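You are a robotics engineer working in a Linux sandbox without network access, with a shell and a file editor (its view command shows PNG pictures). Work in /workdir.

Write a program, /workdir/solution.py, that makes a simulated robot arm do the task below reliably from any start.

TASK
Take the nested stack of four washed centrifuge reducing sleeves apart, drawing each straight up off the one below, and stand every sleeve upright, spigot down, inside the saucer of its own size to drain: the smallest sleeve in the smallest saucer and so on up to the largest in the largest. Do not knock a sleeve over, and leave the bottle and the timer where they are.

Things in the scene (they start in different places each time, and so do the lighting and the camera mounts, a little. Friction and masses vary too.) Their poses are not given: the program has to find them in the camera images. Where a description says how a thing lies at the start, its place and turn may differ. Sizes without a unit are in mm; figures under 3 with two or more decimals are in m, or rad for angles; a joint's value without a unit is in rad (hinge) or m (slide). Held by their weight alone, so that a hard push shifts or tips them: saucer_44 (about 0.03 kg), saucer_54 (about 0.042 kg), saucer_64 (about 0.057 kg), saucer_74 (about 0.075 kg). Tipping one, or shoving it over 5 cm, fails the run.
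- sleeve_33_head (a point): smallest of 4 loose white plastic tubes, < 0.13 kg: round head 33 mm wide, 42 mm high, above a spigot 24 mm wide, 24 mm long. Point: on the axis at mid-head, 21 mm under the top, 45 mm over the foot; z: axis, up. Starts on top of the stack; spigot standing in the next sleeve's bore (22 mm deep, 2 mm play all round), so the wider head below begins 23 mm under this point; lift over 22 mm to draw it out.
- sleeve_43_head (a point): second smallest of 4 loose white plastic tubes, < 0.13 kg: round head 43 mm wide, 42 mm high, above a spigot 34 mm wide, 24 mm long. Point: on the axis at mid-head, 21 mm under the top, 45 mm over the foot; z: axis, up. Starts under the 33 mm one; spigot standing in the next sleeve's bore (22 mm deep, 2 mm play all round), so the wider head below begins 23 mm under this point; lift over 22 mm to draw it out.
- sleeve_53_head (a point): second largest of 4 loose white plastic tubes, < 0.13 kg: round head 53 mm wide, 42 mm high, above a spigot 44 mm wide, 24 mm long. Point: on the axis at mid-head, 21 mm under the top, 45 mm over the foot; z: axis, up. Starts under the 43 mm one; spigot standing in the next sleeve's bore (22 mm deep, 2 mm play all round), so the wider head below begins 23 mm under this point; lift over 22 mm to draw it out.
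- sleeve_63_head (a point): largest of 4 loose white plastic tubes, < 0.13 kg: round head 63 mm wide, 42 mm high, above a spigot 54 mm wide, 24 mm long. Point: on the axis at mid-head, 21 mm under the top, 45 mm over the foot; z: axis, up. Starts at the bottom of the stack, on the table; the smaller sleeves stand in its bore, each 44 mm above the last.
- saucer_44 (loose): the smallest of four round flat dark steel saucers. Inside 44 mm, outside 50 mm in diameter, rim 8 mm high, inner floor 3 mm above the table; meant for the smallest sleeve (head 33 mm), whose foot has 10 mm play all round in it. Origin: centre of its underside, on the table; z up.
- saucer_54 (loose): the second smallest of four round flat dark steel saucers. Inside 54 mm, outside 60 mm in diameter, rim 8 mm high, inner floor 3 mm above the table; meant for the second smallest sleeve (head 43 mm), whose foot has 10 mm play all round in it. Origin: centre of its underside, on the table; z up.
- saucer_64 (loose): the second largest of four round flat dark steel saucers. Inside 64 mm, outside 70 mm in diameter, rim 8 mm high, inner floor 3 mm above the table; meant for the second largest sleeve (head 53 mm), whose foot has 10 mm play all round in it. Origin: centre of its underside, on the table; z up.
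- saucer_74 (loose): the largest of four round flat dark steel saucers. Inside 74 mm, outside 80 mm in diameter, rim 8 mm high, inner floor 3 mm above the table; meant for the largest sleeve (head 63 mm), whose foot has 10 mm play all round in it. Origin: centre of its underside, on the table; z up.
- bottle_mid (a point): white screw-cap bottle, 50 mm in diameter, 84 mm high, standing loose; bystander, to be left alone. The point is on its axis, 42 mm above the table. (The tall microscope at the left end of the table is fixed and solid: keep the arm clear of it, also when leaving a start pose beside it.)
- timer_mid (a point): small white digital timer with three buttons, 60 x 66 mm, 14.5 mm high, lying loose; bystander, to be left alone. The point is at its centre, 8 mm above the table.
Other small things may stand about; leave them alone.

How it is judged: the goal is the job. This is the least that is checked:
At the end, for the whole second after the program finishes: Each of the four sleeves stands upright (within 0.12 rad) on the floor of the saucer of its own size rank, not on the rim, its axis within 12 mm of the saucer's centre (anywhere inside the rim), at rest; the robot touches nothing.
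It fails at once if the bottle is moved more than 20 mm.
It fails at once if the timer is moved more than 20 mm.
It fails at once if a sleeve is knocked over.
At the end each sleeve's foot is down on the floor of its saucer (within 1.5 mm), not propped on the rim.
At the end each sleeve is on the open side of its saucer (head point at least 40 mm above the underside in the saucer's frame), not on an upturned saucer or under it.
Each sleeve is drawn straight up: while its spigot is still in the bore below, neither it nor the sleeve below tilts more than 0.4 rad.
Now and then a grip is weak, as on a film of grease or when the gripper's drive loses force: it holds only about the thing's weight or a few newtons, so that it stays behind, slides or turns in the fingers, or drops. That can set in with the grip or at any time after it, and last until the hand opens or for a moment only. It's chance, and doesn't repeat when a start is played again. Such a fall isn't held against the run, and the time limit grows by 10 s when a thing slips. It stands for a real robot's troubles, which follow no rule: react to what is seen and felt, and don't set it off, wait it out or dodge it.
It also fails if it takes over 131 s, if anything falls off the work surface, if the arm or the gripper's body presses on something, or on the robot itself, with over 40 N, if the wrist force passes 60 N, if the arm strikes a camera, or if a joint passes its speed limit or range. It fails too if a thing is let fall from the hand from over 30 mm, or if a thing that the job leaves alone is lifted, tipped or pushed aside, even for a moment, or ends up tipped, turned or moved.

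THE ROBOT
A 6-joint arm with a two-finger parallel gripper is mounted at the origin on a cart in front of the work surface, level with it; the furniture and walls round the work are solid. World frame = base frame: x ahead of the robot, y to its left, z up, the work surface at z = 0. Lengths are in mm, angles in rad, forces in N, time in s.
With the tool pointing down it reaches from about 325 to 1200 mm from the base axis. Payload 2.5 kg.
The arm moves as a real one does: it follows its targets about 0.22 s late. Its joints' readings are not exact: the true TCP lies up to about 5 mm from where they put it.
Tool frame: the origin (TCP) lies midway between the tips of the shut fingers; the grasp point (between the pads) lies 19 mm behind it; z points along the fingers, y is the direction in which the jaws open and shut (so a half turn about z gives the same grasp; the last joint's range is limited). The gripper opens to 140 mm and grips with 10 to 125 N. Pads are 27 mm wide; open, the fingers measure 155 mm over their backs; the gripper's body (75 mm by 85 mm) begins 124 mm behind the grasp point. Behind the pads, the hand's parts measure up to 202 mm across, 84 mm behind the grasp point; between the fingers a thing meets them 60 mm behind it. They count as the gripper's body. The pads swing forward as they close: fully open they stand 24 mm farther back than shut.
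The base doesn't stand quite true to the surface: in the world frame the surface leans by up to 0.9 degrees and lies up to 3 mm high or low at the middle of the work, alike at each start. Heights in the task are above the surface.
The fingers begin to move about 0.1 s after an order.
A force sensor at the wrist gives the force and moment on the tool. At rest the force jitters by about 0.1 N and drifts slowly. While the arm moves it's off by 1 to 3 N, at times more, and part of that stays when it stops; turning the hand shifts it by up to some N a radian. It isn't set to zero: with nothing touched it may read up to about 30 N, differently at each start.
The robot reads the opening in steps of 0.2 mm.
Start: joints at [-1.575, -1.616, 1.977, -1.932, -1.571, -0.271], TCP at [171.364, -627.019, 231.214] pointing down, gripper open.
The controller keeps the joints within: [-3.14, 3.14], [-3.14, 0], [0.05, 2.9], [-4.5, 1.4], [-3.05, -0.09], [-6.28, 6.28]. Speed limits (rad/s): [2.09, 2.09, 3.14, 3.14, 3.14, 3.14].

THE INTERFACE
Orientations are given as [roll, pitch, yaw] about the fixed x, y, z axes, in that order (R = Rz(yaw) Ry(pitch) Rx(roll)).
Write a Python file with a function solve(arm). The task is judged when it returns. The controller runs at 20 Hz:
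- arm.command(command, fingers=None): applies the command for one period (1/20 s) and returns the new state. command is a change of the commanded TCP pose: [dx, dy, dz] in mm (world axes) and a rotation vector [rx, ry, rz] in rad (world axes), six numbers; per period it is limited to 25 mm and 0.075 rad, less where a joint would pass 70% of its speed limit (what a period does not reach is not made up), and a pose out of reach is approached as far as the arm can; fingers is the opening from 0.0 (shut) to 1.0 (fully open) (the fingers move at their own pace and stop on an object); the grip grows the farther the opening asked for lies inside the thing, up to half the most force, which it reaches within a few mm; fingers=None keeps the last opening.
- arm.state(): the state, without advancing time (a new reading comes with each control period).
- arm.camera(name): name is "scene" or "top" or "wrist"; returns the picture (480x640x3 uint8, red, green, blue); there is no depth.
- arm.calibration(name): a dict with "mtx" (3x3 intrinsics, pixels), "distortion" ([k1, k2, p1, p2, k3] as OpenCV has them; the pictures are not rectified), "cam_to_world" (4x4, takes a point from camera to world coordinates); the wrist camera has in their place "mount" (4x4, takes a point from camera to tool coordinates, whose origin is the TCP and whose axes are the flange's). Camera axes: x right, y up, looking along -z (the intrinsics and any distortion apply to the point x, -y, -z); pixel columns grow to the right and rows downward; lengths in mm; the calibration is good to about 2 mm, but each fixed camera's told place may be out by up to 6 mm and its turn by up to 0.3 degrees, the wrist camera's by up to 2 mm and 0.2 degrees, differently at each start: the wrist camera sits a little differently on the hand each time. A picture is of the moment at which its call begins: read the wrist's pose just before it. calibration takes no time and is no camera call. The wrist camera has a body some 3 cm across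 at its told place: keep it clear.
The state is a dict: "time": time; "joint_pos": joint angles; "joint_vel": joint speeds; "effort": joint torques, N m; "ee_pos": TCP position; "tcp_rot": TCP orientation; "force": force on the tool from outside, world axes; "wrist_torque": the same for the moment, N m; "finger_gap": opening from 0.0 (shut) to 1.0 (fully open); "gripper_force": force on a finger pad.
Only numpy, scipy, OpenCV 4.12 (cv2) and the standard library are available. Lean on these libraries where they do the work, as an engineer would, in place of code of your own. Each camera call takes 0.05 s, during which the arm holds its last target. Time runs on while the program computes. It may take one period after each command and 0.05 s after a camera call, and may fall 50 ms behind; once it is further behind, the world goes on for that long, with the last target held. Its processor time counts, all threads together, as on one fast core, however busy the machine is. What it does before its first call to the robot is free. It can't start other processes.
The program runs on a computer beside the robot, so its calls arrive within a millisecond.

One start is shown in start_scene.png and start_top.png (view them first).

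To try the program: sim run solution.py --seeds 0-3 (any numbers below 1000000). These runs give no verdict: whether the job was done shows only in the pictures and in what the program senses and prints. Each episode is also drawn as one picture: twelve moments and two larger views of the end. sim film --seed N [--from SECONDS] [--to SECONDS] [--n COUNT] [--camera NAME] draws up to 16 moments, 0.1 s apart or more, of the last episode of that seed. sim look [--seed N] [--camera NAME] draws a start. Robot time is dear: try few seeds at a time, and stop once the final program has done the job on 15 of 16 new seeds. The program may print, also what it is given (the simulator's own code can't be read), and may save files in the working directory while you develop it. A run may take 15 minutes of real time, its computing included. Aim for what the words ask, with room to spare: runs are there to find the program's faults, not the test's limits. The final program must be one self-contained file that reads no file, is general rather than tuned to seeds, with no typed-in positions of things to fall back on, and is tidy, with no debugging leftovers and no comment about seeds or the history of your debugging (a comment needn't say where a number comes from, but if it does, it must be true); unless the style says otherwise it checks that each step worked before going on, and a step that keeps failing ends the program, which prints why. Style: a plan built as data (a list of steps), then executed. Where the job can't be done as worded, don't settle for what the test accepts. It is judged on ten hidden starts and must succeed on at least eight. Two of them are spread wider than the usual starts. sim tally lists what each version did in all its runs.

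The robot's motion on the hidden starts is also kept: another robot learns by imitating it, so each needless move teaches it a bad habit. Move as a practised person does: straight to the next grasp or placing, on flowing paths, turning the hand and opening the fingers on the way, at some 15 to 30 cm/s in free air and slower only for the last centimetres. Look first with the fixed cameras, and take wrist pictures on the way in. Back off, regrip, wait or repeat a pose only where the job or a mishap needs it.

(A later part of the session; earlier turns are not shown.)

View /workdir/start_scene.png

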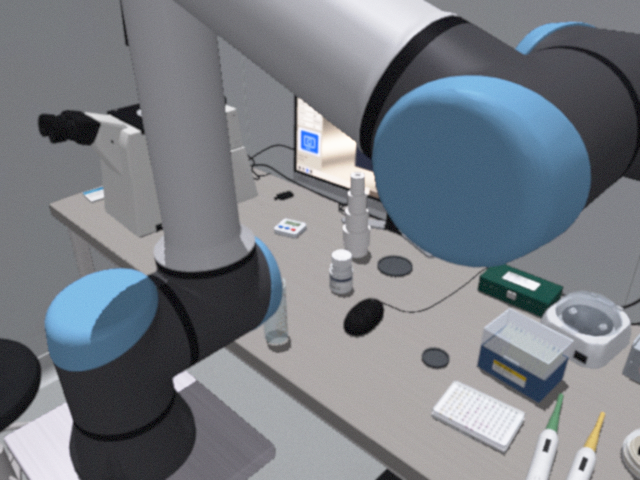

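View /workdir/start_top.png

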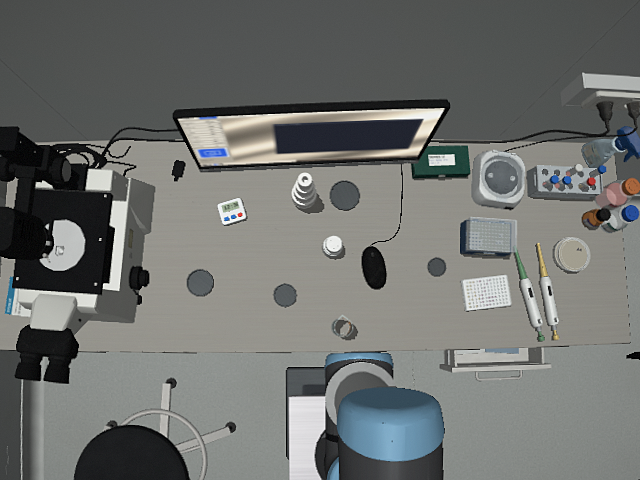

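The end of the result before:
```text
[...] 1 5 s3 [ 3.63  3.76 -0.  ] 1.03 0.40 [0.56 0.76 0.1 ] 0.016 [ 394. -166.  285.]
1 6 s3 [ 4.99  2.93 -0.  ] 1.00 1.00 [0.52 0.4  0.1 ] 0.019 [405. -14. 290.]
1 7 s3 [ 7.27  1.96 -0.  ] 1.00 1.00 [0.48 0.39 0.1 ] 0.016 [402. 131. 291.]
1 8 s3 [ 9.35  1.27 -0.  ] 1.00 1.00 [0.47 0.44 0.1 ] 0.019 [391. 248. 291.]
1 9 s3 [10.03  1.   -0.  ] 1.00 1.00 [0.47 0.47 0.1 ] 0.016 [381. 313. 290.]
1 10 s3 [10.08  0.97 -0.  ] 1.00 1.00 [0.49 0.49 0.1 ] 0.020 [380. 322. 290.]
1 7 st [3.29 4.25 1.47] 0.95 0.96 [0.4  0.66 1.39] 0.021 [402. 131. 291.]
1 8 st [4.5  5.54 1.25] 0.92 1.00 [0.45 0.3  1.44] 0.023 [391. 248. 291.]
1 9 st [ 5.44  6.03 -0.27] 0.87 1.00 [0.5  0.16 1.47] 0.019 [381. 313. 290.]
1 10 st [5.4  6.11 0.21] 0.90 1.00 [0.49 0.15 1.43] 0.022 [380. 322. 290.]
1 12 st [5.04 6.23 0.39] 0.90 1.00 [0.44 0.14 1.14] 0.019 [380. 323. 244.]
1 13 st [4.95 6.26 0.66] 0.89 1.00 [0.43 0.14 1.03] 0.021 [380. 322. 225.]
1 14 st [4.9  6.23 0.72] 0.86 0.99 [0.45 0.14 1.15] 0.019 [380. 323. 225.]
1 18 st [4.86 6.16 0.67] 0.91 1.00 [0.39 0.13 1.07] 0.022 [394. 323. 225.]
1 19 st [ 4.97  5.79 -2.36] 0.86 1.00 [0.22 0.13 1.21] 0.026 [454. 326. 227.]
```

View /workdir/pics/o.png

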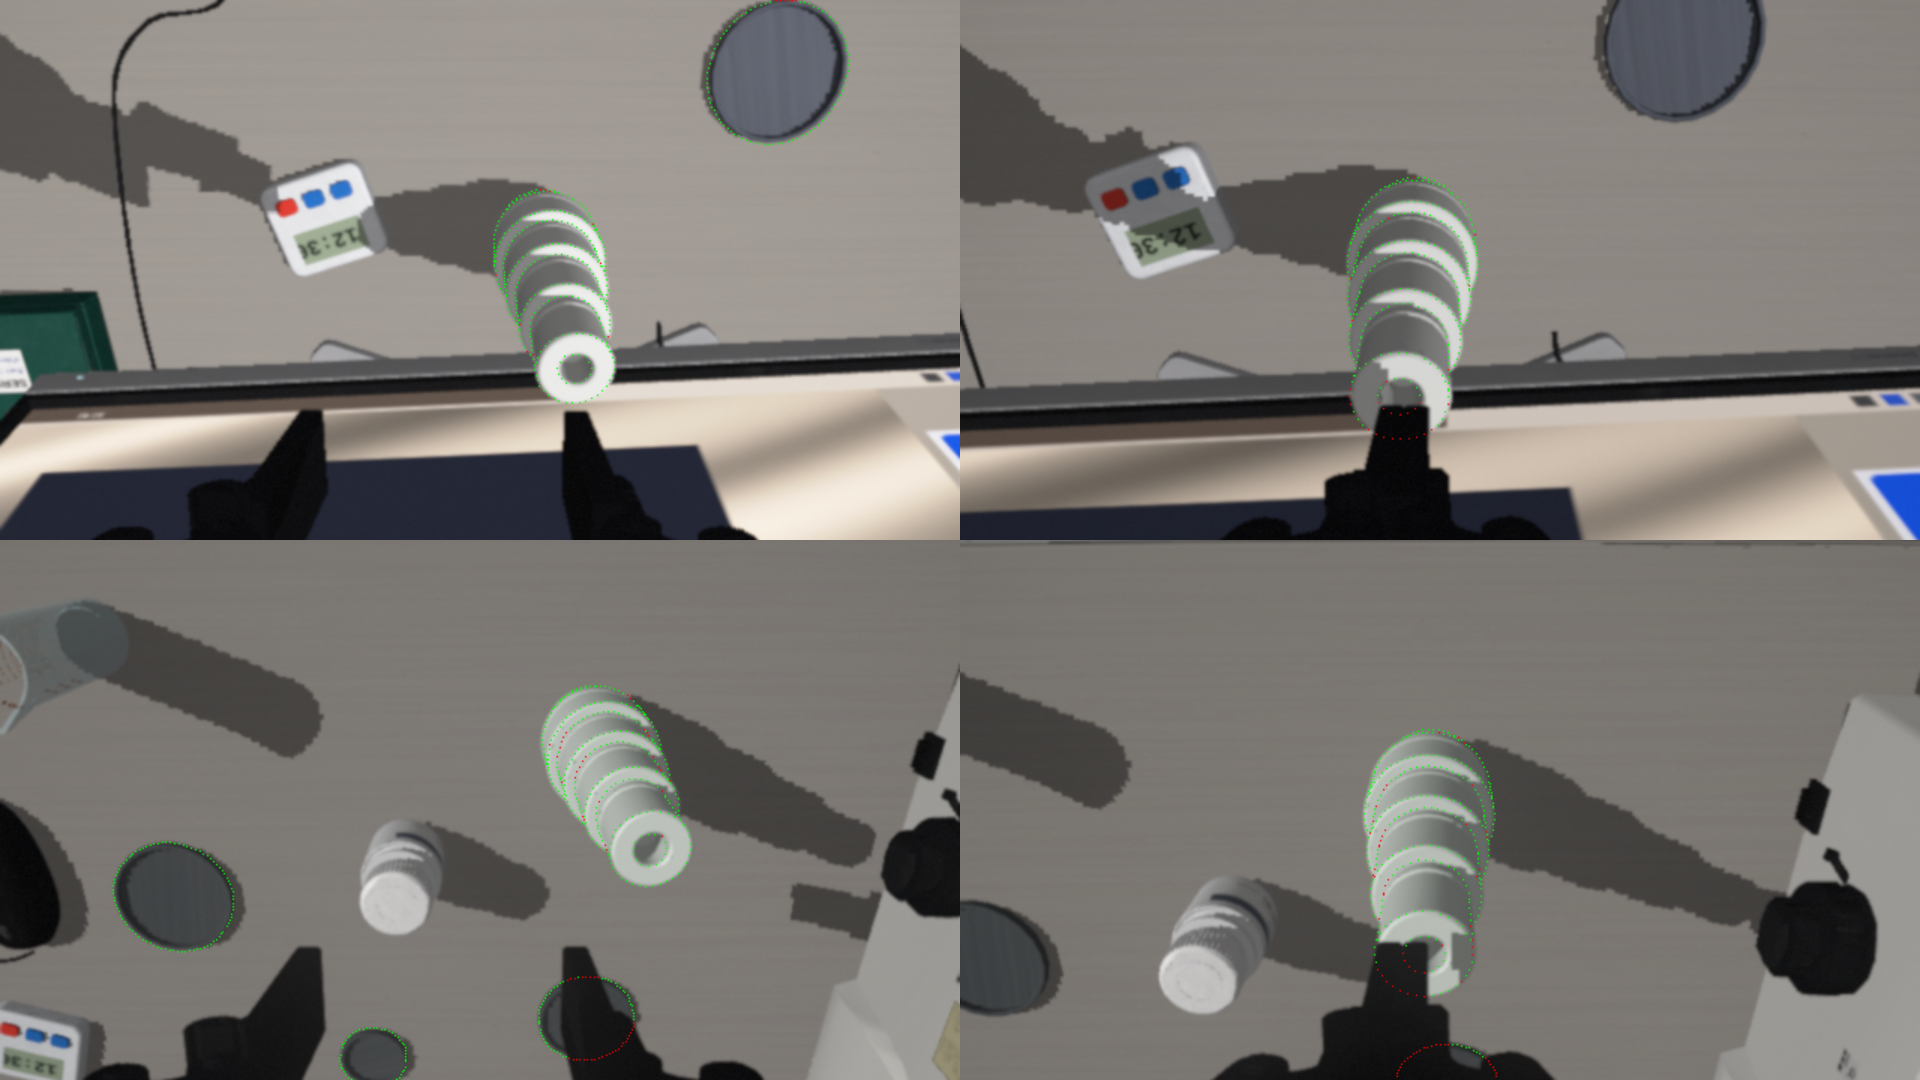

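```bash
cd /workdir; cat > solution.py <<'E'
"""Take a nested stack of four sleeves apart and stand each in the saucer of its size.

The top camera finds the things; the wrist camera refines them on the way in and
watches the sleeve in the hand.  Lengths are in mm.  Index 0 is the smallest size.
"""
from dataclasses import dataclass

import cv2
import numpy as np
from scipy import ndimage, optimize
from scipy.spatial.transform import Rotation as Rot

cv2.setNumThreads(1)

# The things.
HEAD_R = (16.5, 21.5, 26.5, 31.5)
BORE_R = (7.0, 14.0, 19.0, 24.0)
SAUCER_R = (25.0, 30.0, 35.0, 40.0)
SLEEVE_H, SPIGOT_H, BORE_DEPTH, NEST_PITCH = 66.0, 24.0, 22.0, 44.0
SAUCER_FLOOR, SAUCER_RIM = 3.0, 8.0
BOTTLE_R, BOTTLE_H = 25.0, 84.0

# The robot and how it moves.
DT = 0.05
MAX_GAP = 140.0
GRIP_DEPTH = 13.0       # grasp point under the sleeve's top
JAW_PLAY = 22.0         # opening beyond the head's width
CRUISE, ACCEL, TURN_RATE = 270.0, 700.0, 0.85
CARRY_HEIGHT = 60.0     # least height of anything carried across the table
MARGIN = 15.0

UP = np.array([0.0, 0.0, 1.0])


class Mishap(Exception):
    """A step did not work."""


def unit(v):
    return v / np.linalg.norm(v)


def flat(v):
    return np.array([v[0], v[1], 0.0])


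@dataclass
class Body:
    """Coaxial cylinders (z from, z to, radius, bore radius) in a frame at pos, turned by rot."""
    parts: list
    pos: np.ndarray
    rot: Rot = Rot.identity()

    @property
    def axis(self):
        return self.rot.apply(UP)

    def hides(self, points, eye):
        p = self.rot.inv().apply(points - self.pos)
        d = self.rot.inv().apply(eye - self.pos) - p
        hidden = np.zeros(len(p), bool)
        for z0, z1, r, _ in self.parts:
            t = np.sort((np.array([[z0 + 0.3], [z1 - 0.3]]) - p[:, 2]) / d[:, 2], 0).clip(0, 1)
            s = np.clip(-(p * d)[:, :2].sum(1) / (d * d)[:, :2].sum(1), t[0], t[1])
            hidden |= (t[1] > t[0]) & (np.hypot(*(p + s[:, None] * d)[:, :2].T) < r - 0.1)
        return hidden

    def outline(self, eye):
        """Points and tangents of the edges that can be seen from eye."""
        e = self.rot.inv().apply(eye - self.pos)
        points, tangents = [], []
        for z0, z1, r, bore in self.parts:
            for z, q in [(z1, r), (z0, r)] + [(z1, bore)] * (bore > 0):
                a = np.linspace(0, 2 * np.pi, int(2.2 * q), endpoint=False)
                points.append(np.c_[q * np.cos(a), q * np.sin(a), np.full_like(a, z)])
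                tangents.append(np.c_[-np.sin(a), np.cos(a), 0 * a])
            z = np.arange(z0 + 3, z1 - 2, 5.0)
            for side in (1, -1):
                a = np.arctan2(e[1], e[0]) + side * np.arccos(min(1, r / np.hypot(*e[:2])))
                points.append([r * np.cos(a), r * np.sin(a), 0] + z[:, None] * UP)
                tangents.append(np.tile(UP, (len(z), 1)))
        points = self.rot.apply(np.vstack(points)) + self.pos
        shown = ~self.hides(points, eye)
        return points[shown], self.rot.apply(np.vstack(tangents))[shown]


def sleeve_parts(k, z=0.0):
    return [(z + SPIGOT_H, z + SLEEVE_H, HEAD_R[k], BORE_R[k]), (z, z + SPIGOT_H, HEAD_R[k] - 4.5, 0)]


def stack_parts(k):
    """Sleeve k with the larger ones under it, from the foot of sleeve k."""
    return [p for j in range(k, 4) for p in sleeve_parts(j, (k - j) * NEST_PITCH)]


# ---------------------------------------------------------------- seeing

class View:
    """A picture with its camera's pose.  'blue' is a colour ratio that shadows hardly change."""

    def __init__(self, image, calibration, pose):
        self.image = image
        self.mtx = np.asarray(calibration["mtx"])
        self.k1 = calibration["distortion"][0]
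        self.rot, self.eye = np.asarray(pose)[:3, :3], np.asarray(pose)[:3, 3]
        logs = cv2.log(cv2.GaussianBlur(image.astype("f4"), (0, 0), 0.7) + 6)
        self.light = logs[..., 1].copy()
        self.blue = logs[..., 2] - logs[..., 0]
        self._slopes = None

    def project(self, points):
        q = (points - self.eye) @ self.rot
        xy = q[..., :2] * [-1, 1] / q[..., 2:]
        r2 = np.minimum((xy * xy).sum(-1, keepdims=True), 1.5)
        return xy * (1 + self.k1 * r2) * np.diag(self.mtx)[:2] + self.mtx[:2, 2]

    def slopes(self):
        """Gradients of light and blue, and the mask of pixels that are not black finger."""
        if self._slopes is None:
            blue = 2 * cv2.GaussianBlur(self.blue, (0, 0), 1)
            grad = cv2.merge([cv2.Sobel(c, -1, a, 1 - a, scale=1 / 8) for c in (self.light, blue) for a in (1, 0)])
            lit = (cv2.cvtColor(self.image, cv2.COLOR_RGB2GRAY) >= 22).astype("u1")
            self._slopes = grad, cv2.erode(lit, np.ones((5, 5), "u1"), borderValue=0)
        return self._slopes

    def fit(self, points, tangents, moves, spread, reach, colour_only=False):
        """Move model edges onto the picture's.

        moves[i] is the points' displacement for one unit of parameter i, whose prior spread is
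        spread[i]; the first two are searched over +-reach.  Returns the parameters, the share of
        the visible edge that was matched and the share that was visible.
        """
        grad, lit = self.slopes()
        moves = np.array([np.broadcast_to(m, points.shape) for m in moves])
        prior = 1 / np.square(spread)

        def across(uv, n):
            uv = uv.astype("f4")
            g = cv2.remap(grad, uv, None, cv2.INTER_LINEAR)
            if colour_only:
                g[..., :2] = 0
            seen = cv2.remap(lit, uv, None, cv2.INTER_NEAREST)
            energy = sum((g[..., i] * n[:, 0] + g[..., i + 1] * n[:, 1]) ** 2 for i in (0, 2))
            return energy * seen, np.einsum("...i,...i", g, g), seen

        def linearise(p):
            q = points + np.tensordot(p, moves, 1)
            uv = self.project(q)
            t = self.project(q + 0.1 * tangents) - uv
            n = np.c_[t[:, 1], -t[:, 0]] / np.linalg.norm(t, axis=1)[:, None]
            return uv, n.astype("f4"), self.project(q + moves) - uv

        p = np.zeros(len(moves))
        uv, n, jac = linearise(p)
        grid = np.stack(np.meshgrid(*[np.arange(-r, r + 0.1) for r in reach]), -1).reshape(-1, 2)
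        some = slice(None, None, max(1, len(points) // 100))
        energy, total, _ = across(uv[some] + np.tensordot(grid, jac[:2, some], 1), n[some])
        p[:2] = grid[((energy / (total + 0.012 ** 2)) ** 2).mean(1).argmax()]
        offsets, each = np.arange(-3, 3.1, 0.25), np.arange(len(points))
        for width in (3, 2, 1.5, 1.5):
            uv, n, jac = linearise(p)
            energy, total, seen = across(uv + offsets[:, None, None] * n, n)
            best = (np.sqrt(energy) * np.exp(-0.5 * (offsets / width) ** 4)[:, None]).argmax(0)
            miss = offsets[best]
            edge = energy[best, each] > 0.7 * (total[best, each] + 0.008 ** 2)
            a = (jac * n).sum(-1).T
            w = edge / (1 + (2 * miss / width) ** 2) ** 2 / 4
            p += np.linalg.solve(a.T @ (a * w[:, None]) + np.diag(prior), a.T @ (w * miss) - prior * p)
        seen = seen[len(offsets) // 2] > 0
        return p, (edge & seen & (abs(miss) < 1.1)).sum() / max(seen.sum(), 1), seen.mean()


class TableMap:
    """The top picture redrawn on level planes over the table, where circles are circles."""
    CELL = 2.5
    X, Y = np.meshgrid(np.arange(300, 790, CELL), np.arange(-380, 560, CELL), indexing="ij")

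    def __init__(self, view):
        self.view = view

    def plane(self, channel, z):
        uv = self.view.project(np.dstack([self.X, self.Y, np.full_like(self.X, z)]))
        image = cv2.remap(channel, uv.astype("f4"), None, cv2.INTER_LINEAR, borderMode=cv2.BORDER_REPLICATE)
        return image - np.median(image[::4, ::4])

    def offsets(self, r):
        a = np.arange(-int(r / self.CELL) - 2, int(r / self.CELL) + 3) * self.CELL
        x, y = np.meshgrid(a, a, indexing="ij")
        return x, y, np.hypot(x, y) + 1e-6

    def mean(self, image, r0, r1):
        d = self.offsets(r1)[2]
        w = ((d >= r0) & (d <= r1)).astype("f4")
        return cv2.filter2D(image, -1, w / w.sum())

    def rim(self, image, r, faint):
        """How fully the image falls off outward round a circle of radius r: -1 to 1."""
        gx, gy = cv2.Sobel(image, -1, 0, 1, scale=1 / 8), cv2.Sobel(image, -1, 1, 0, scale=1 / 8)
        size = np.sqrt(gx * gx + gy * gy + faint ** 2)
        x, y, d = self.offsets(r)
        w = np.clip(1 - abs(d - r) / self.CELL, 0, 1)
        w /= w.sum() * d
        return -cv2.filter2D(gx / size, -1, w * x) - cv2.filter2D(gy / size, -1, w * y)

    def peaks(self, score, count):
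        score, cells = score.copy(), []
        for _ in range(count):
            i, j = np.unravel_index(score.argmax(), score.shape)
            cells.append((i, j))
            cv2.circle(score, (int(j), int(i)), int(45 / self.CELL), -1, -1)
        return cells

    def place(self, cell):
        return np.array([self.X[cell], self.Y[cell], 0.0])

    def saucers(self):
        blue, light = self.plane(self.view.blue, 6), self.plane(self.view.light, 6)
        dark = np.clip(0.2 - light / 0.2, 0, 1) * np.clip((light + 1.9) / 0.3, 0, 1)
        score = np.array([(0.7 * self.rim(blue, r, 0.012) + 0.3 * self.rim(-light, r, 0.05))
                          * self.mean(dark, 0, r - 4) for r in SAUCER_R])
        cells = self.peaks(score.max(0), 7)
        table = np.array([ndimage.maximum_filter(s, 5)[tuple(np.transpose(cells))] for s in score])
        sizes, chosen = optimize.linear_sum_assignment(table, maximize=True)
        if table[sizes, chosen].min() < 0.55:
            raise Mishap("the top camera does not show four saucers")
        return [self.place(cells[c]) for c in chosen]

    def stack(self):
        """Foot of the stack: the likeliest sets of four white rings, judged by their full outline."""
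        rings = [self.plane(self.view.light, SLEEVE_H + (3 - k) * NEST_PITCH) for k in range(4)]
        score = sum(w * self.rim(ring, r, 0.04) for ring, r, w in zip(rings, HEAD_R, (1.5, 1, 1, 1.5)))
        score = (score - self.rim(rings[0], BORE_R[0], 0.04)) / 6
        score *= np.clip(self.mean(rings[0], 9, 15) / 0.2 + 0.5, 0, 1)
        found = []
        for cell in self.peaks(score, 3):
            body = Body(stack_parts(0), self.place(cell) + 3 * NEST_PITCH * UP)
            p, matched, _ = self.view.fit(*body.outline(self.view.eye), np.eye(3)[:2], (5, 5), (2, 2))
            found.append((score[cell] + matched, self.place(cell) + np.r_[p, 0]))
        quality, foot = max(found, key=lambda f: f[0])
        if quality < 0.8:
            raise Mishap("the top camera does not show the stack")
        return foot

    def bottle(self, stack):
        cap, shoulder = self.plane(self.view.light, BOTTLE_H), self.plane(self.view.light, 58)
        score = self.mean(np.clip(cap / 0.2 + 0.3, 0, 1), 0, 15) ** 2 * (
            self.rim(cap, 20, 0.04) + self.rim(shoulder, BOTTLE_R, 0.04))
        score[np.hypot(self.X - stack[0], self.Y - stack[1]) < 60] = 0
        return self.place(self.peaks(score, 1)[0])


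# ---------------------------------------------------------------- keeping clear

def pad_setback(gap):
    return 24 * (gap / MAX_GAP) ** 2


def hand_rotation(yaw, lean):
    """Fingers down; at yaw 0 the wrist camera is on the robot's side and the hand leans that way."""
    return Rot.from_euler("xyz", [np.pi, lean, np.pi + yaw])


def hand_balls(gap):
    """The hand, its camera and the wrist as balls (x, y, z, radius) in the tool frame."""
    side = [(x, gap / 2 + 4, -s - pad_setback(gap), 7) for x in (-7, 7) for s in (7, 20, 35, 50)]
    side += [(x, gap / 2 + 18, -s, 15) for x in (-6, 6) for s in (75, 100)]
    side += [(0, 47 + 0.2 * gap, -s, 19) for s in (125, 150)]
    middle = [(0, 0, -s, r) for s, r in ((180, 48), (220, 48), (280, 60), (350, 65))] + [(86, 12, -225, 28)]
    return np.array(side + [(x, -y, z, r) for x, y, z, r in side] + middle, float)


def placed(balls, rot, pos):
    return np.c_[rot.apply(balls[:, :3]) + pos, balls[:, 3]]


def furniture_clearance(balls):
    """Distance of the balls from the bench's fixed monitor and microscope."""
    x, y, z, r = balls.T
    face = 704 + 0.03 * (380 - y) + 0.07 * (z - 100)
    monitor = np.max([face - x, -180 - y, y - 390, 70 - z, z - 425], 0)
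    microscope = np.where(z - r < 280, 505, 560) - y
    return (np.minimum(monitor, microscope) - r).min()


def post_clearance(balls, posts):
    """Distance of the balls from upright cylinders (x, y, radius, height)."""
    out = np.linalg.norm(balls[:, None, :2] - posts[:, :2], axis=2) - posts[:, 2]
    above = balls[:, None, 2] - posts[:, 3]
    return (np.hypot(out.clip(0), above.clip(0)) - balls[:, None, 3]).min()


def height_needed(balls, posts):
    """How far the balls must rise to pass over the posts and the table's low clutter."""
    near = np.linalg.norm(balls[:, None, :2] - posts[:, :2], axis=2) < posts[:, 2] + balls[:, None, 3] + MARGIN
    tops = np.where(near, posts[:, 3] + MARGIN, CARRY_HEIGHT).max(1)
    return (tops - balls[:, 2] + balls[:, 3]).max()


# ---------------------------------------------------------------- moving

class Path:
    """A timed, rounded path through the corners, turning the hand between two of them."""

    def __init__(self, corners, rot0, turn, turning=(0, -1), start_speed=CRUISE, end_speed=CRUISE):
        corners = np.array(corners)
        at = np.r_[0, np.cumsum(np.linalg.norm(np.diff(corners, axis=0), axis=1) + 1e-3)]
        s = np.linspace(0, at[-1], max(int(at[-1]), 30))
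        line = np.column_stack([np.interp(s, at, c) for c in corners.T])
        self.turned = np.interp(s, at[list(turning)], (0, 1))
        pad = min(45, len(s) - 1)
        both = np.pad(np.c_[line, self.turned], ((pad, pad), (0, 0)), mode="reflect", reflect_type="odd")
        both = ndimage.gaussian_filter1d(both, pad / 4, axis=0)[pad:-pad]
        self.points, self.turned, self.rot0, self.turn = both[:, :3], both[:, 3], rot0, turn

        ds = np.linalg.norm(np.gradient(self.points, axis=0), axis=1) + 1e-6
        bend = np.linalg.norm(np.gradient(np.gradient(self.points, axis=0) / ds[:, None], axis=0), axis=1) / ds
        spin = np.linalg.norm(turn) * abs(np.gradient(self.turned)) / ds
        speed = np.minimum(CRUISE, np.minimum(np.sqrt(1.5 * ACCEL / (bend + 1e-9)), TURN_RATE / (spin + 1e-9)))
        speed[s < 24] = speed[s < 24].clip(0, start_speed)
        speed[s > s[-1] - 20] = speed[s > s[-1] - 20].clip(0, end_speed)
        speed[[0, -1]] = 0
        run = 2 * ACCEL * np.cumsum(ds)
        square = np.minimum.accumulate(speed ** 2 - run) + run
        square = np.minimum.accumulate((square + run)[::-1])[::-1] - run
        speed = np.sqrt(square.clip(0))
        self.times = np.r_[0, np.cumsum((ds[1:] + ds[:-1]) / (speed[1:] + speed[:-1] + 1e-9))]
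        self.duration = self.times[-1]

    def pose(self, t):
        pos = np.array([np.interp(t, self.times, c) for c in self.points.T])
        return pos, Rot.from_rotvec(self.turn * np.interp(t, self.times, self.turned)) * self.rot0


class Robot:
    """The arm, with the pose last commanded."""

    def __init__(self, arm):
        self.arm = arm
        self.calibration = {name: arm.calibration(name) for name in ("top", "scene", "wrist")}
        self.state = arm.state()
        self.target, self.target_rot = self.pos, self.rot
        self.opening = self.gap

    pos = property(lambda self: np.array(self.state["ee_pos"]))
    rot = property(lambda self: Rot.from_euler("xyz", self.state["tcp_rot"]))
    gap = property(lambda self: self.state["finger_gap"] * MAX_GAP)
    force = property(lambda self: np.array(self.state["force"]))
    time = property(lambda self: self.state["time"])

    def step(self, pos=None, rot=None):
        move = np.zeros(3) if pos is None else pos - self.target
        turn = np.zeros(3) if rot is None else (rot * self.target_rot.inv()).as_rotvec()
        move *= 24.5 / max(np.linalg.norm(move), 24.5)
        turn *= 0.073 / max(np.linalg.norm(turn), 0.073)
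        self.state = self.arm.command(np.r_[move, turn], float(np.clip(self.opening / MAX_GAP, 0, 1)))
        self.target, self.target_rot = self.target + move, Rot.from_rotvec(turn) * self.target_rot

    def look(self, name):
        self.state = self.arm.state()
        calibration = self.calibration[name]
        if name == "wrist":
            tool = np.eye(4)
            tool[:3, :3], tool[:3, 3] = self.rot.as_matrix(), self.pos
            pose = tool @ calibration["mount"]
        else:
            pose = calibration["cam_to_world"]
        return View(self.arm.camera(name), calibration, pose)

    def follow(self, path, watch=None):
        """Run along the path.  watch(time gone, time left) may return a corrected end point."""
        t, start, shift, wanted = 0.0, self.arm.state()["time"], np.zeros(3), np.zeros(3)
        while t < path.duration or np.linalg.norm(wanted - shift) > 0.1:
            behind = min(self.arm.state()["time"] - start - t, DT)
            start = self.arm.state()["time"] - t - behind
            t += DT + min(behind, 0.5 * DT)
            miss = wanted - shift
            shift = shift + miss * min(1, 3 / (np.linalg.norm(miss) + 1e-9))
            pos, rot = path.pose(t)
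            self.step(pos + shift, rot)
            end = watch(t, path.duration - t) if watch else None
            if end is not None:
                wanted = end - path.points[-1]

    def arrive(self, within):
        for _ in range(14):
            if np.linalg.norm(self.pos - self.target) < within:
                return
            self.step()
        raise Mishap("the arm did not reach its target")

    def hop(self, goal, rot, balls, posts, rise, drop, **speeds):
        """Path that rises, crosses over what stands in the way and comes straight down on goal."""
        start, turn = self.target, (rot * self.target_rot.inv()).as_rotvec()
        u = np.linspace(0, 1, 31)
        track = flat(start) + u[:, None] * flat(goal - start)
        radius = np.linalg.norm(track, axis=1)
        least = min(450, radius[0], radius[-1])
        bow = ((least - radius)[1:-1] / np.sin(np.pi * u[1:-1])).max().clip(0)
        track += (bow * np.sin(np.pi * u) / radius)[:, None] * track
        z = np.array([height_needed(placed(balls, Rot.from_rotvec(turn * a) * self.target_rot, p), posts)
                      for a, p in zip(u, track)])
        z = ndimage.maximum_filter1d(z, 3) + 5
        z[0], z[-1] = max(z[0] + 10, start[2] + rise), max(z[-1] + 10, goal[2] + drop)
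        for i in range(len(u) - 1):     # pull the profile taut over the obstacles
            z[i + 1] = z[i] + ((z[i + 1:] - z[i]) / np.arange(1, len(u) - i)).max()
        if not rise:
            z[0] = start[2]
        return Path([start, *(track + z[:, None] * UP), goal], self.target_rot, turn, (1, -2), **speeds)


# ---------------------------------------------------------------- the job

class Job:
    def __init__(self, arm):
        self.robot = Robot(arm)
        self.sleeves, self.saucers, self.bottle = [], [], None
        self.lean = 0.0
        self.held = None        # the gripped sleeve, in the tool frame

    def posts(self, without=None):
        posts = [(*s.pos[:2], HEAD_R[k], s.pos[2] + SLEEVE_H) for k, s in enumerate(self.sleeves) if k != without]
        return np.array(posts + [(*self.bottle[:2], BOTTLE_R + 5, BOTTLE_H)])

    def grasp_pos(self, k, foot, rot):
        return foot + (SLEEVE_H - GRIP_DEPTH) * UP + rot.apply(UP) * (19 + pad_setback(2 * HEAD_R[k]))

    def best_yaw(self, k, foot, lean, from_yaw):
        """Cost and yaw of the roomiest way, with little turning, to hold sleeve k standing at foot."""
        balls, posts, options = hand_balls(2 * HEAD_R[k] + JAW_PLAY), self.posts(k), []
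        posts = posts[np.hypot(*(posts[:, :2] - foot[:2]).T) > 15]
        for yaw in np.arange(-1.6, 1.61, 0.2):
            rot = hand_rotation(yaw, lean)
            hand = placed(balls, rot, self.grasp_pos(k, foot, rot))
            room = min(post_clearance(hand, posts), furniture_clearance(hand),
                       furniture_clearance(hand + [0, 0, 60, 0]), np.hypot(*hand[-2, :2]) - 330)
            options.append((max(0, 22 - room) ** 2 / 100 + 0.5 * abs(yaw - from_yaw) + 0.3 * abs(yaw), yaw))
        return min(options)

    def survey(self, _):
        table = TableMap(self.robot.look("top"))
        self.saucers = [Body([(0, SAUCER_RIM, r, 0)], p) for r, p in zip(SAUCER_R, table.saucers())]
        foot = table.stack()
        self.bottle = table.bottle(foot)
        self.sleeves = [Body(sleeve_parts(k), foot + (3 - k) * NEST_PITCH * UP) for k in range(4)]
        self.yaw = 0.0

    def reach(self, k):
        robot, sleeve = self.robot, self.sleeves[k]
        options = []
        for lean in (0.2, 0.1, 0.0, 0.3):
            cost, yaw = self.best_yaw(k, sleeve.pos, lean, self.yaw)
            options.append((cost + self.best_yaw(k, self.saucers[k].pos, lean, yaw)[0] + 3 * abs(lean - 0.2), lean, yaw))
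            if options[0][0] < 0.3:
                break
        _, self.lean, self.yaw = min(options)
        rot = hand_rotation(self.yaw, self.lean)
        gap = 2 * HEAD_R[k] + JAW_PLAY
        path = robot.hop(self.grasp_pos(k, sleeve.pos, rot), rot, hand_balls(gap), self.posts(),
                         rise=50 if k else 0, drop=75, end_speed=110)
        looks, seen = [1.45, 0.95, 0.5][k > 0:], []

        def watch(gone, left):
            if gone > 0.6:
                robot.opening = gap
            if looks and left < looks[0]:
                looks.pop(0)
                view = robot.look("wrist")
                p, matched, shown = view.fit(*Body(stack_parts(k), sleeve.pos).outline(view.eye),
                                             np.eye(3), (20, 20, 3), (8, 8) if seen or k else (16, 16))
                print("stack", k, p.round(1), round(matched, 2), round(shown, 2))
                if matched > 0.55 and shown > 0.6:
                    seen.append(p)
                    for s in self.sleeves[k:]:
                        s.pos = s.pos + p
                    return self.grasp_pos(k, sleeve.pos, rot)

        robot.follow(path, watch)
        if not seen:
            raise Mishap("the wrist camera does not show the sleeve")
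        robot.arrive(4)

    def grip(self, k):
        robot, width = self.robot, 2 * HEAD_R[k]
        robot.opening = width - 1.5
        for _ in range(12):
            robot.step()
            if robot.state["gripper_force"] > 8:
                break
        if abs(robot.gap - width) > 4:
            raise Mishap(f"the fingers closed to {robot.gap:.0f} mm")
        sleeve, back = self.sleeves[k], robot.rot.inv()
        self.held = Body(sleeve.parts, back.apply(sleeve.pos - robot.pos) * [1, 0, 1], back * sleeve.rot)

    def in_hand(self):
        return Body(self.held.parts, self.robot.pos + self.robot.rot.apply(self.held.pos), self.robot.rot * self.held.rot)

    def carry(self, k):
        robot, saucer = self.robot, self.saucers[k]
        self.yaw = self.best_yaw(k, saucer.pos, self.lean, self.yaw)[1]
        rot = hand_rotation(self.yaw, self.lean)

        def goal():
            return saucer.pos + (SAUCER_FLOOR + 5) * UP - rot.apply(self.held.pos)

        ring = [(0.7 * HEAD_R[k] * np.cos(a), 0.7 * HEAD_R[k] * np.sin(a), 0.3 * HEAD_R[k], 0.3 * HEAD_R[k])
                for a in np.arange(8) * np.pi / 4]
        balls = np.r_[hand_balls(robot.gap), placed(np.array(ring), self.held.rot, self.held.pos)]
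        path = robot.hop(goal(), rot, balls, self.posts(k), rise=58, drop=50, start_speed=110, end_speed=90)
        last = [0.0]

        def watch(gone, left):
            if gone - last[0] > 0.3:
                last[0] = gone
                view = robot.look("wrist")
                body = self.in_hand()
                points, tangents = body.outline(view.eye)
                jaw = robot.rot.apply([0, 1, 0])
                pivot = robot.pos - 19 * robot.rot.apply(UP)
                p, matched, shown = view.fit(points, tangents, [body.axis, np.cross(jaw, points - pivot) / 50, jaw,
                                                                np.cross(jaw, body.axis)], (20, 5, 2, 1), (25, 6))
                print("  held", k, round(robot.time, 2), p.round(1), round(matched, 2), round(shown, 2), round(robot.gap, 1), round(robot.state["gripper_force"], 1))
                if left < 1.3:
                    points, tangents = saucer.outline(view.eye)
                    rel = points - saucer.pos
                    keep = ((rel[:, 2] < 1) | (rel @ flat(view.eye - saucer.pos) < 0)) & ~body.hides(points, view.eye)
                    if keep.sum() > 20:
                        p, matched, shown = view.fit(points[keep], tangents[keep], np.eye(3)[:2], (8, 8), (14, 14), True)
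                        print("  saucer", k, p.round(1), round(matched, 2), round(shown, 2), round(keep.sum() / 2.2 / SAUCER_R[k], 2))
                        if matched > 0.75 and shown * keep.sum() > 0.35 * 2.2 * SAUCER_R[k]:
                            saucer.pos = saucer.pos + np.r_[p, 0]
                return goal()

        robot.follow(path, watch)

    def set_down(self, k):
        robot, forces = self.robot, []
        for _ in range(40):
            forces.append(robot.force[2])
            robot.step(robot.target - 0.6 * UP)
            if len(forces) > 2 and robot.force[2] - np.median(forces) > 2.5:
                break
        else:
            raise Mishap("no touch")
        self.sleeves[k] = self.in_hand()
        print("touch", k, self.sleeves[k].pos.round(1))
        robot.step(robot.pos)

    def release(self, k):
        robot = self.robot
        robot.opening = 2 * HEAD_R[k] + JAW_PLAY
        for _ in range(10):
            robot.step()
            if robot.gap > 2 * HEAD_R[k] + 6:
                break
        self.held = None

    def withdraw(self, _):
        robot = self.robot
        robot.follow(Path([robot.target, robot.target + 70 * UP], robot.target_rot, np.zeros(3)))
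        robot.arrive(2)


def solve(arm):
    job = Job(arm)
    plan = [(job.survey, None)]
    plan += [(step, k) for k in range(4) for step in (job.reach, job.grip, job.carry, job.set_down, job.release)]
    plan += [(job.withdraw, None)]
    for step, k in plan:
        try:
            step(k)
        except Mishap as why:
            print("stopped:", step.__name__, k, why)
            return
E
cat > rec.py <<'E'

import pickle as _pk, time as _tm
class _Rec:
    def __init__(s,arm): s.a=arm;s.log=[];s.pics=[];s.cal={}
    def state(s): return s.a.state()
    def calibration(s,n): s.cal[n]=s.a.calibration(n);return s.cal[n]
    def command(s,c,f=None):
        r=s.a.command(c,f);s.log.append((np.array(c),f,r));return r
    def camera(s,n):
        st=s.a.state();im=s.a.camera(n);s.pics.append((n,st,im));return im
_solve=solve
def solve(arm):
    r=_Rec(arm)
    try: _solve(r)
    finally:
        fin=[(n,arm.state(),arm.camera(n)) for n in('top','scene','wrist')]
        n='data/r_%d.pkl'%(_tm.time()*1e6);print(n)
        _pk.dump(dict(log=r.log,pics=r.pics,cal=r.cal,fin=fin),open(n,'wb'))
E
cat > go.sh <<'E'
#!/bin/bash
cat ${2:-solution.py} rec.py > dev.py
sim run dev.py --seeds $1 > last.log 2>&1
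awk '/^seed [0-9]+:/{s=$2;sub(":","",s)} /data\/r_/{system("mv "$1" data/run"s".pkl");next} {print}' last.log | tee -a all.log
E
chmod +x go.sh; ./go.sh 0,2
```

```text
seed 0: ran (27.61 s, 0.16 s of it while the program computed)
  peaks (forces smoothed over 0.04 s; joint_speed as a share of its limit): {'wrist_N': 22.58, 'joint_speed': 0.38}
  printed:
    stack 0 [-2.1 -2.   0. ] 0.82 0.54
    stack 0 [-1.  -1.7  1.7] 0.87 0.95
    stack 0 [ 1.   0.7 -0.5] 0.93 0.99
      held 0 5.56 [-0.2 -2.5  0.5  0.2] 0.66 0.79 31.9 11.2
      held 0 5.91 [-0.  -1.1  0.6  0.2] 0.65 0.74 31.9 11.2
      held 0 6.26 [-0.3 -1.2  0.6  0.3] 0.76 0.77 31.9 11.2
      held 0 6.61 [-0.4 -1.2  0.6  0.3] 0.77 0.76 31.9 11.2
      held 0 6.96 [-0.4 -1.3  0.7  0.3] 0.79 0.79 31.9 11.2
      held 0 7.31 [-0.4 -1.3  0.6  0.3] 0.74 0.73 31.9 11.2
      saucer 0 [ 1.2 -5.9] 1.0 1.0 0.96
      held 0 7.66 [-0.2 -1.1  0.7  0.3] 0.77 0.8 31.9 11.2
      saucer 0 [-0.2  1.5] 1.0 1.0 0.96
      held 0 8.01 [-0.5 -0.9  0.7  0.3] 0.75 0.8 31.9 11.2
      saucer 0 [-0.4  1.7] 1.0 1.0 0.84
      held 0 8.36 [-0.5 -0.8  0.7  0.2] 0.74 0.79 31.9 11.2
      saucer 0 [0.7 0.2] 1.0 0.97 0.69
    touch 0 [ 416.5 -192.7    7.4]
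    stack 1 [-1.1 -0.1  0.1] 0.89 0.99
    stack 1 [ 1.   0.1 -0.6] 0.9 0.99
      held 1 12.81 [ 0.2 -2.1  0.8  0.4] 0.78 0.88 42.0 11.9
      held 1 13.16 [-0.2 -0.9  0.8  0.4] 0.78 0.85 42.0 11.9
      saucer 1 [-0.5 -0.5] 1.0 0.44 0.86
      held 1 13.46 [-0.4 -0.7  0.9  0.4] 0.75 0.83 42.0 12.0
      saucer 1 [1.  0.1] 1.0 1.0 0.86
      held 1 13.81 [-0.4 -1.   0.9  0.5] 0.84 0.83 42.0 11.9
      saucer 1 [-0.3  1. ] 0.9 1.0 0.94
      held 1 14.16 [-0.3 -0.6  0.9  0.4] 0.81 0.83 42.0 11.9
      saucer 1 [ 1.5 -0. ] 0.98 1.0 0.65
    touch 1 [449.4 238.2   4.1]
    stack 2 [0.3 0.9 0.5] 0.82 0.48
    stack 2 [ 0.1  0.2 -0.5] 0.9 1.0
      held 2 17.51 [ 0.5  4.7  0.7 -0.2] 0.58 0.9 51.9 12.7
      held 2 17.86 [-0.2 -0.7  0.9  0.4] 0.74 0.87 51.9 12.7
      saucer 2 [0. 0.] 0.0 0.0 0.86
      held 2 18.16 [-0.4 -0.7  1.   0.5] 0.71 0.86 51.9 12.7
      saucer 2 [-2.2 -0.4] 1.0 0.15 0.51
      held 2 18.46 [-0.1 -0.6  0.9  0.3] 0.82 0.89 51.9 12.7
      saucer 2 [-1.1 -0.1] 1.0 1.0 0.84
      held 2 18.76 [-0.  -0.5  0.9  0.3] 0.79 0.88 51.9 12.7
      saucer 2 [1.7 0.6] 1.0 1.0 0.7
      held 2 19.11 [ 0.1 -0.5  1.   0.1] 0.81 0.88 51.9 12.7
      saucer 2 [0.2 0.2] 0.98 1.0 0.6
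    touch 2 [385.7 340.7   3.3]
    stack 3 [2.1 0.5 0.4] 0.84 1.0
    stack 3 [-1.6 -0.5 -0.3] 0.91 1.0
      held 3 22.71 [-0.3 -0.6  1.   0. ] 0.75 0.88 61.9 13.2
      held 3 23.01 [-0.4 -0.7  1.   0.1] 0.75 0.88 61.9 13.2
      held 3 23.36 [-0.3 -0.7  0.9  0.1] 0.75 0.88 61.9 13.2
      saucer 3 [ 5.6 -3.9] 1.0 0.81 0.98
      held 3 23.66 [-0.5 -0.6  0.9  0.1] 0.78 0.87 61.9 13.2
      saucer 3 [-1.5  1.3] 1.0 0.88 0.75
      held 3 23.96 [-0.1 -0.5  0.9 -0.1] 0.74 0.87 61.9 13.2
      saucer 3 [-1.   0.2] 1.0 1.0 0.6
      held 3 24.26 [-0.4 -0.4  0.9 -0. ] 0.74 0.86 61.9 13.2
      saucer 3 [-0.3  0.2] 1.0 1.0 0.56
    touch 3 [667.8 105.2   4.1]
seed 2: ran (29.06 s, 0.11 s of it while the program computed)
  peaks (forces smoothed over 0.04 s; joint_speed as a share of its limit): {'wrist_N': 20.5, 'joint_speed': 0.37}
  printed:
    stack 0 [-4.3 -2.3  0.3] 0.73 0.12
    stack 0 [-0.9 -1.7 -0.4] 0.95 0.65
    stack 0 [-0.3 -0.4  0.3] 0.95 0.99
      held 0 5.16 [ 0.  -1.6  0.5  0.4] 0.76 0.77 31.9 11.8
      held 0 5.51 [ 0.5 -1.2  0.5  0.2] 0.83 0.76 31.9 11.8
      held 0 5.86 [-0.2 -1.2  0.6  0.4] 0.9 0.76 31.9 11.8
      held 0 6.21 [-0.  -1.2  0.6  0.4] 0.83 0.76 31.9 11.8
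      held 0 6.56 [-0.  -1.1  0.6  0.3] 0.84 0.75 31.9 11.8
      saucer 0 [-2.8 -8.2] 1.0 1.0 1.0
      held 0 6.91 [-0.  -1.1  0.7  0.3] 0.87 0.76 31.9 11.8
      saucer 0 [-0.3  2. ] 1.0 1.0 0.96
      held 0 7.26 [-0.2 -0.8  0.6  0.3] 0.81 0.76 31.9 11.8
      saucer 0 [1.3 1.5] 0.98 1.0 0.91
      held 0 7.61 [ 0.  -0.7  0.7  0.2] 0.84 0.75 31.9 11.8
      saucer 0 [0.7 0.5] 0.97 1.0 0.69
    touch 0 [ 481.7 -244.4    5.6]
    stack 1 [0.  0.4 0.6] 0.91 0.87
    stack 1 [-0.3 -0.6 -0.5] 0.96 0.98
      held 1 11.91 [ 0.3 -1.5  0.7  0.3] 0.75 0.83 42.0 12.4
      held 1 12.21 [-0.4 -1.1  0.8  0.5] 0.87 0.83 42.0 12.4
      held 1 12.56 [-0.4 -1.1  0.8  0.4] 0.89 0.82 42.0 12.4
      held 1 12.91 [-0.3 -1.   0.9  0.5] 0.87 0.83 42.0 12.4
      saucer 1 [0. 0.] 0.0 0.0 0.95
      held 1 13.21 [-0.1 -0.9  0.8  0.3] 0.87 0.83 42.0 12.4
      saucer 1 [-1.7  0.6] 0.9 0.66 0.92
      held 1 13.56 [-0.1 -1.1  0.9  0.3] 0.88 0.83 42.0 12.4
      saucer 1 [2.5 1. ] 0.95 1.0 0.92
      held 1 13.91 [-0.2 -0.8  0.9  0.4] 0.85 0.83 42.0 12.4
      saucer 1 [ 0.9 -0.9] 0.87 1.0 0.71
    touch 1 [429.4 383.2   1.7]
    stack 2 [ 1.4 -0.9  0.4] 0.76 0.43
    stack 2 [ 1.  -0.9 -0.7] 0.9 1.0
      held 2 18.46 [-0.4 -1.7  0.9  0.3] 0.79 0.88 51.9 13.3
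      held 2 18.76 [-0.  -0.7  0.9 -0.2] 0.86 0.85 51.9 13.3
      held 2 19.11 [-0.4 -0.8  0.9 -0. ] 0.87 0.86 51.9 13.3
      saucer 2 [0. 0.] 0.0 0.0 0.9
      held 2 19.41 [-0.1 -0.7  0.9 -0.1] 0.87 0.87 51.9 13.3
      saucer 2 [-3.8 -1.9] 1.0 0.54 0.77
      held 2 19.71 [-0.1 -0.7  0.9 -0.1] 0.89 0.87 51.9 13.3
      saucer 2 [2.2 0.1] 1.0 1.0 0.9
      held 2 20.01 [ 0.  -0.5  0.9 -0.2] 0.88 0.86 51.9 13.3
      saucer 2 [1.6 0.1] 0.94 1.0 0.69
    touch 2 [455.1 235.8   2.2]
    stack 3 [ 2.8 -0.3  0.3] 0.83 0.83
    stack 3 [-3.   0.3  0.4] 0.92 1.0
      held 3 24.11 [-0.6 -0.8  0.9  0. ] 0.87 0.87 61.9 13.6
      held 3 24.41 [-0.4 -0.9  0.9 -0.1] 0.9 0.86 61.9 13.6
      saucer 3 [-3.1  0.2] 1.0 0.48 0.92
      held 3 24.71 [-0.4 -0.9  0.9 -0. ] 0.87 0.85 61.9 13.6
      saucer 3 [ 0.2 -0.1] 1.0 0.84 0.91
      held 3 25.01 [-0.6 -0.9  0.9  0.1] 0.88 0.87 61.9 13.6
      saucer 3 [ 1.2 -0.3] 1.0 1.0 0.88
      held 3 25.36 [-0.4 -0.5  1.  -0. ] 0.89 0.87 61.9 13.6
      saucer 3 [1.6 0.1] 0.98 1.0 0.61
      held 3 25.66 [-0.3 -0.5  0.9 -0.1] 0.9 0.87 61.9 13.6
      saucer 3 [ 0.3 -0.1] 0.98 1.0 0.56
    touch 3 [582.9 257.3   2.3]
seed 0 drawn, picture: /workdir/pics/film_30_0.png
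seed 2 drawn, picture: /workdir/pics/film_30_2.png
2 run
```

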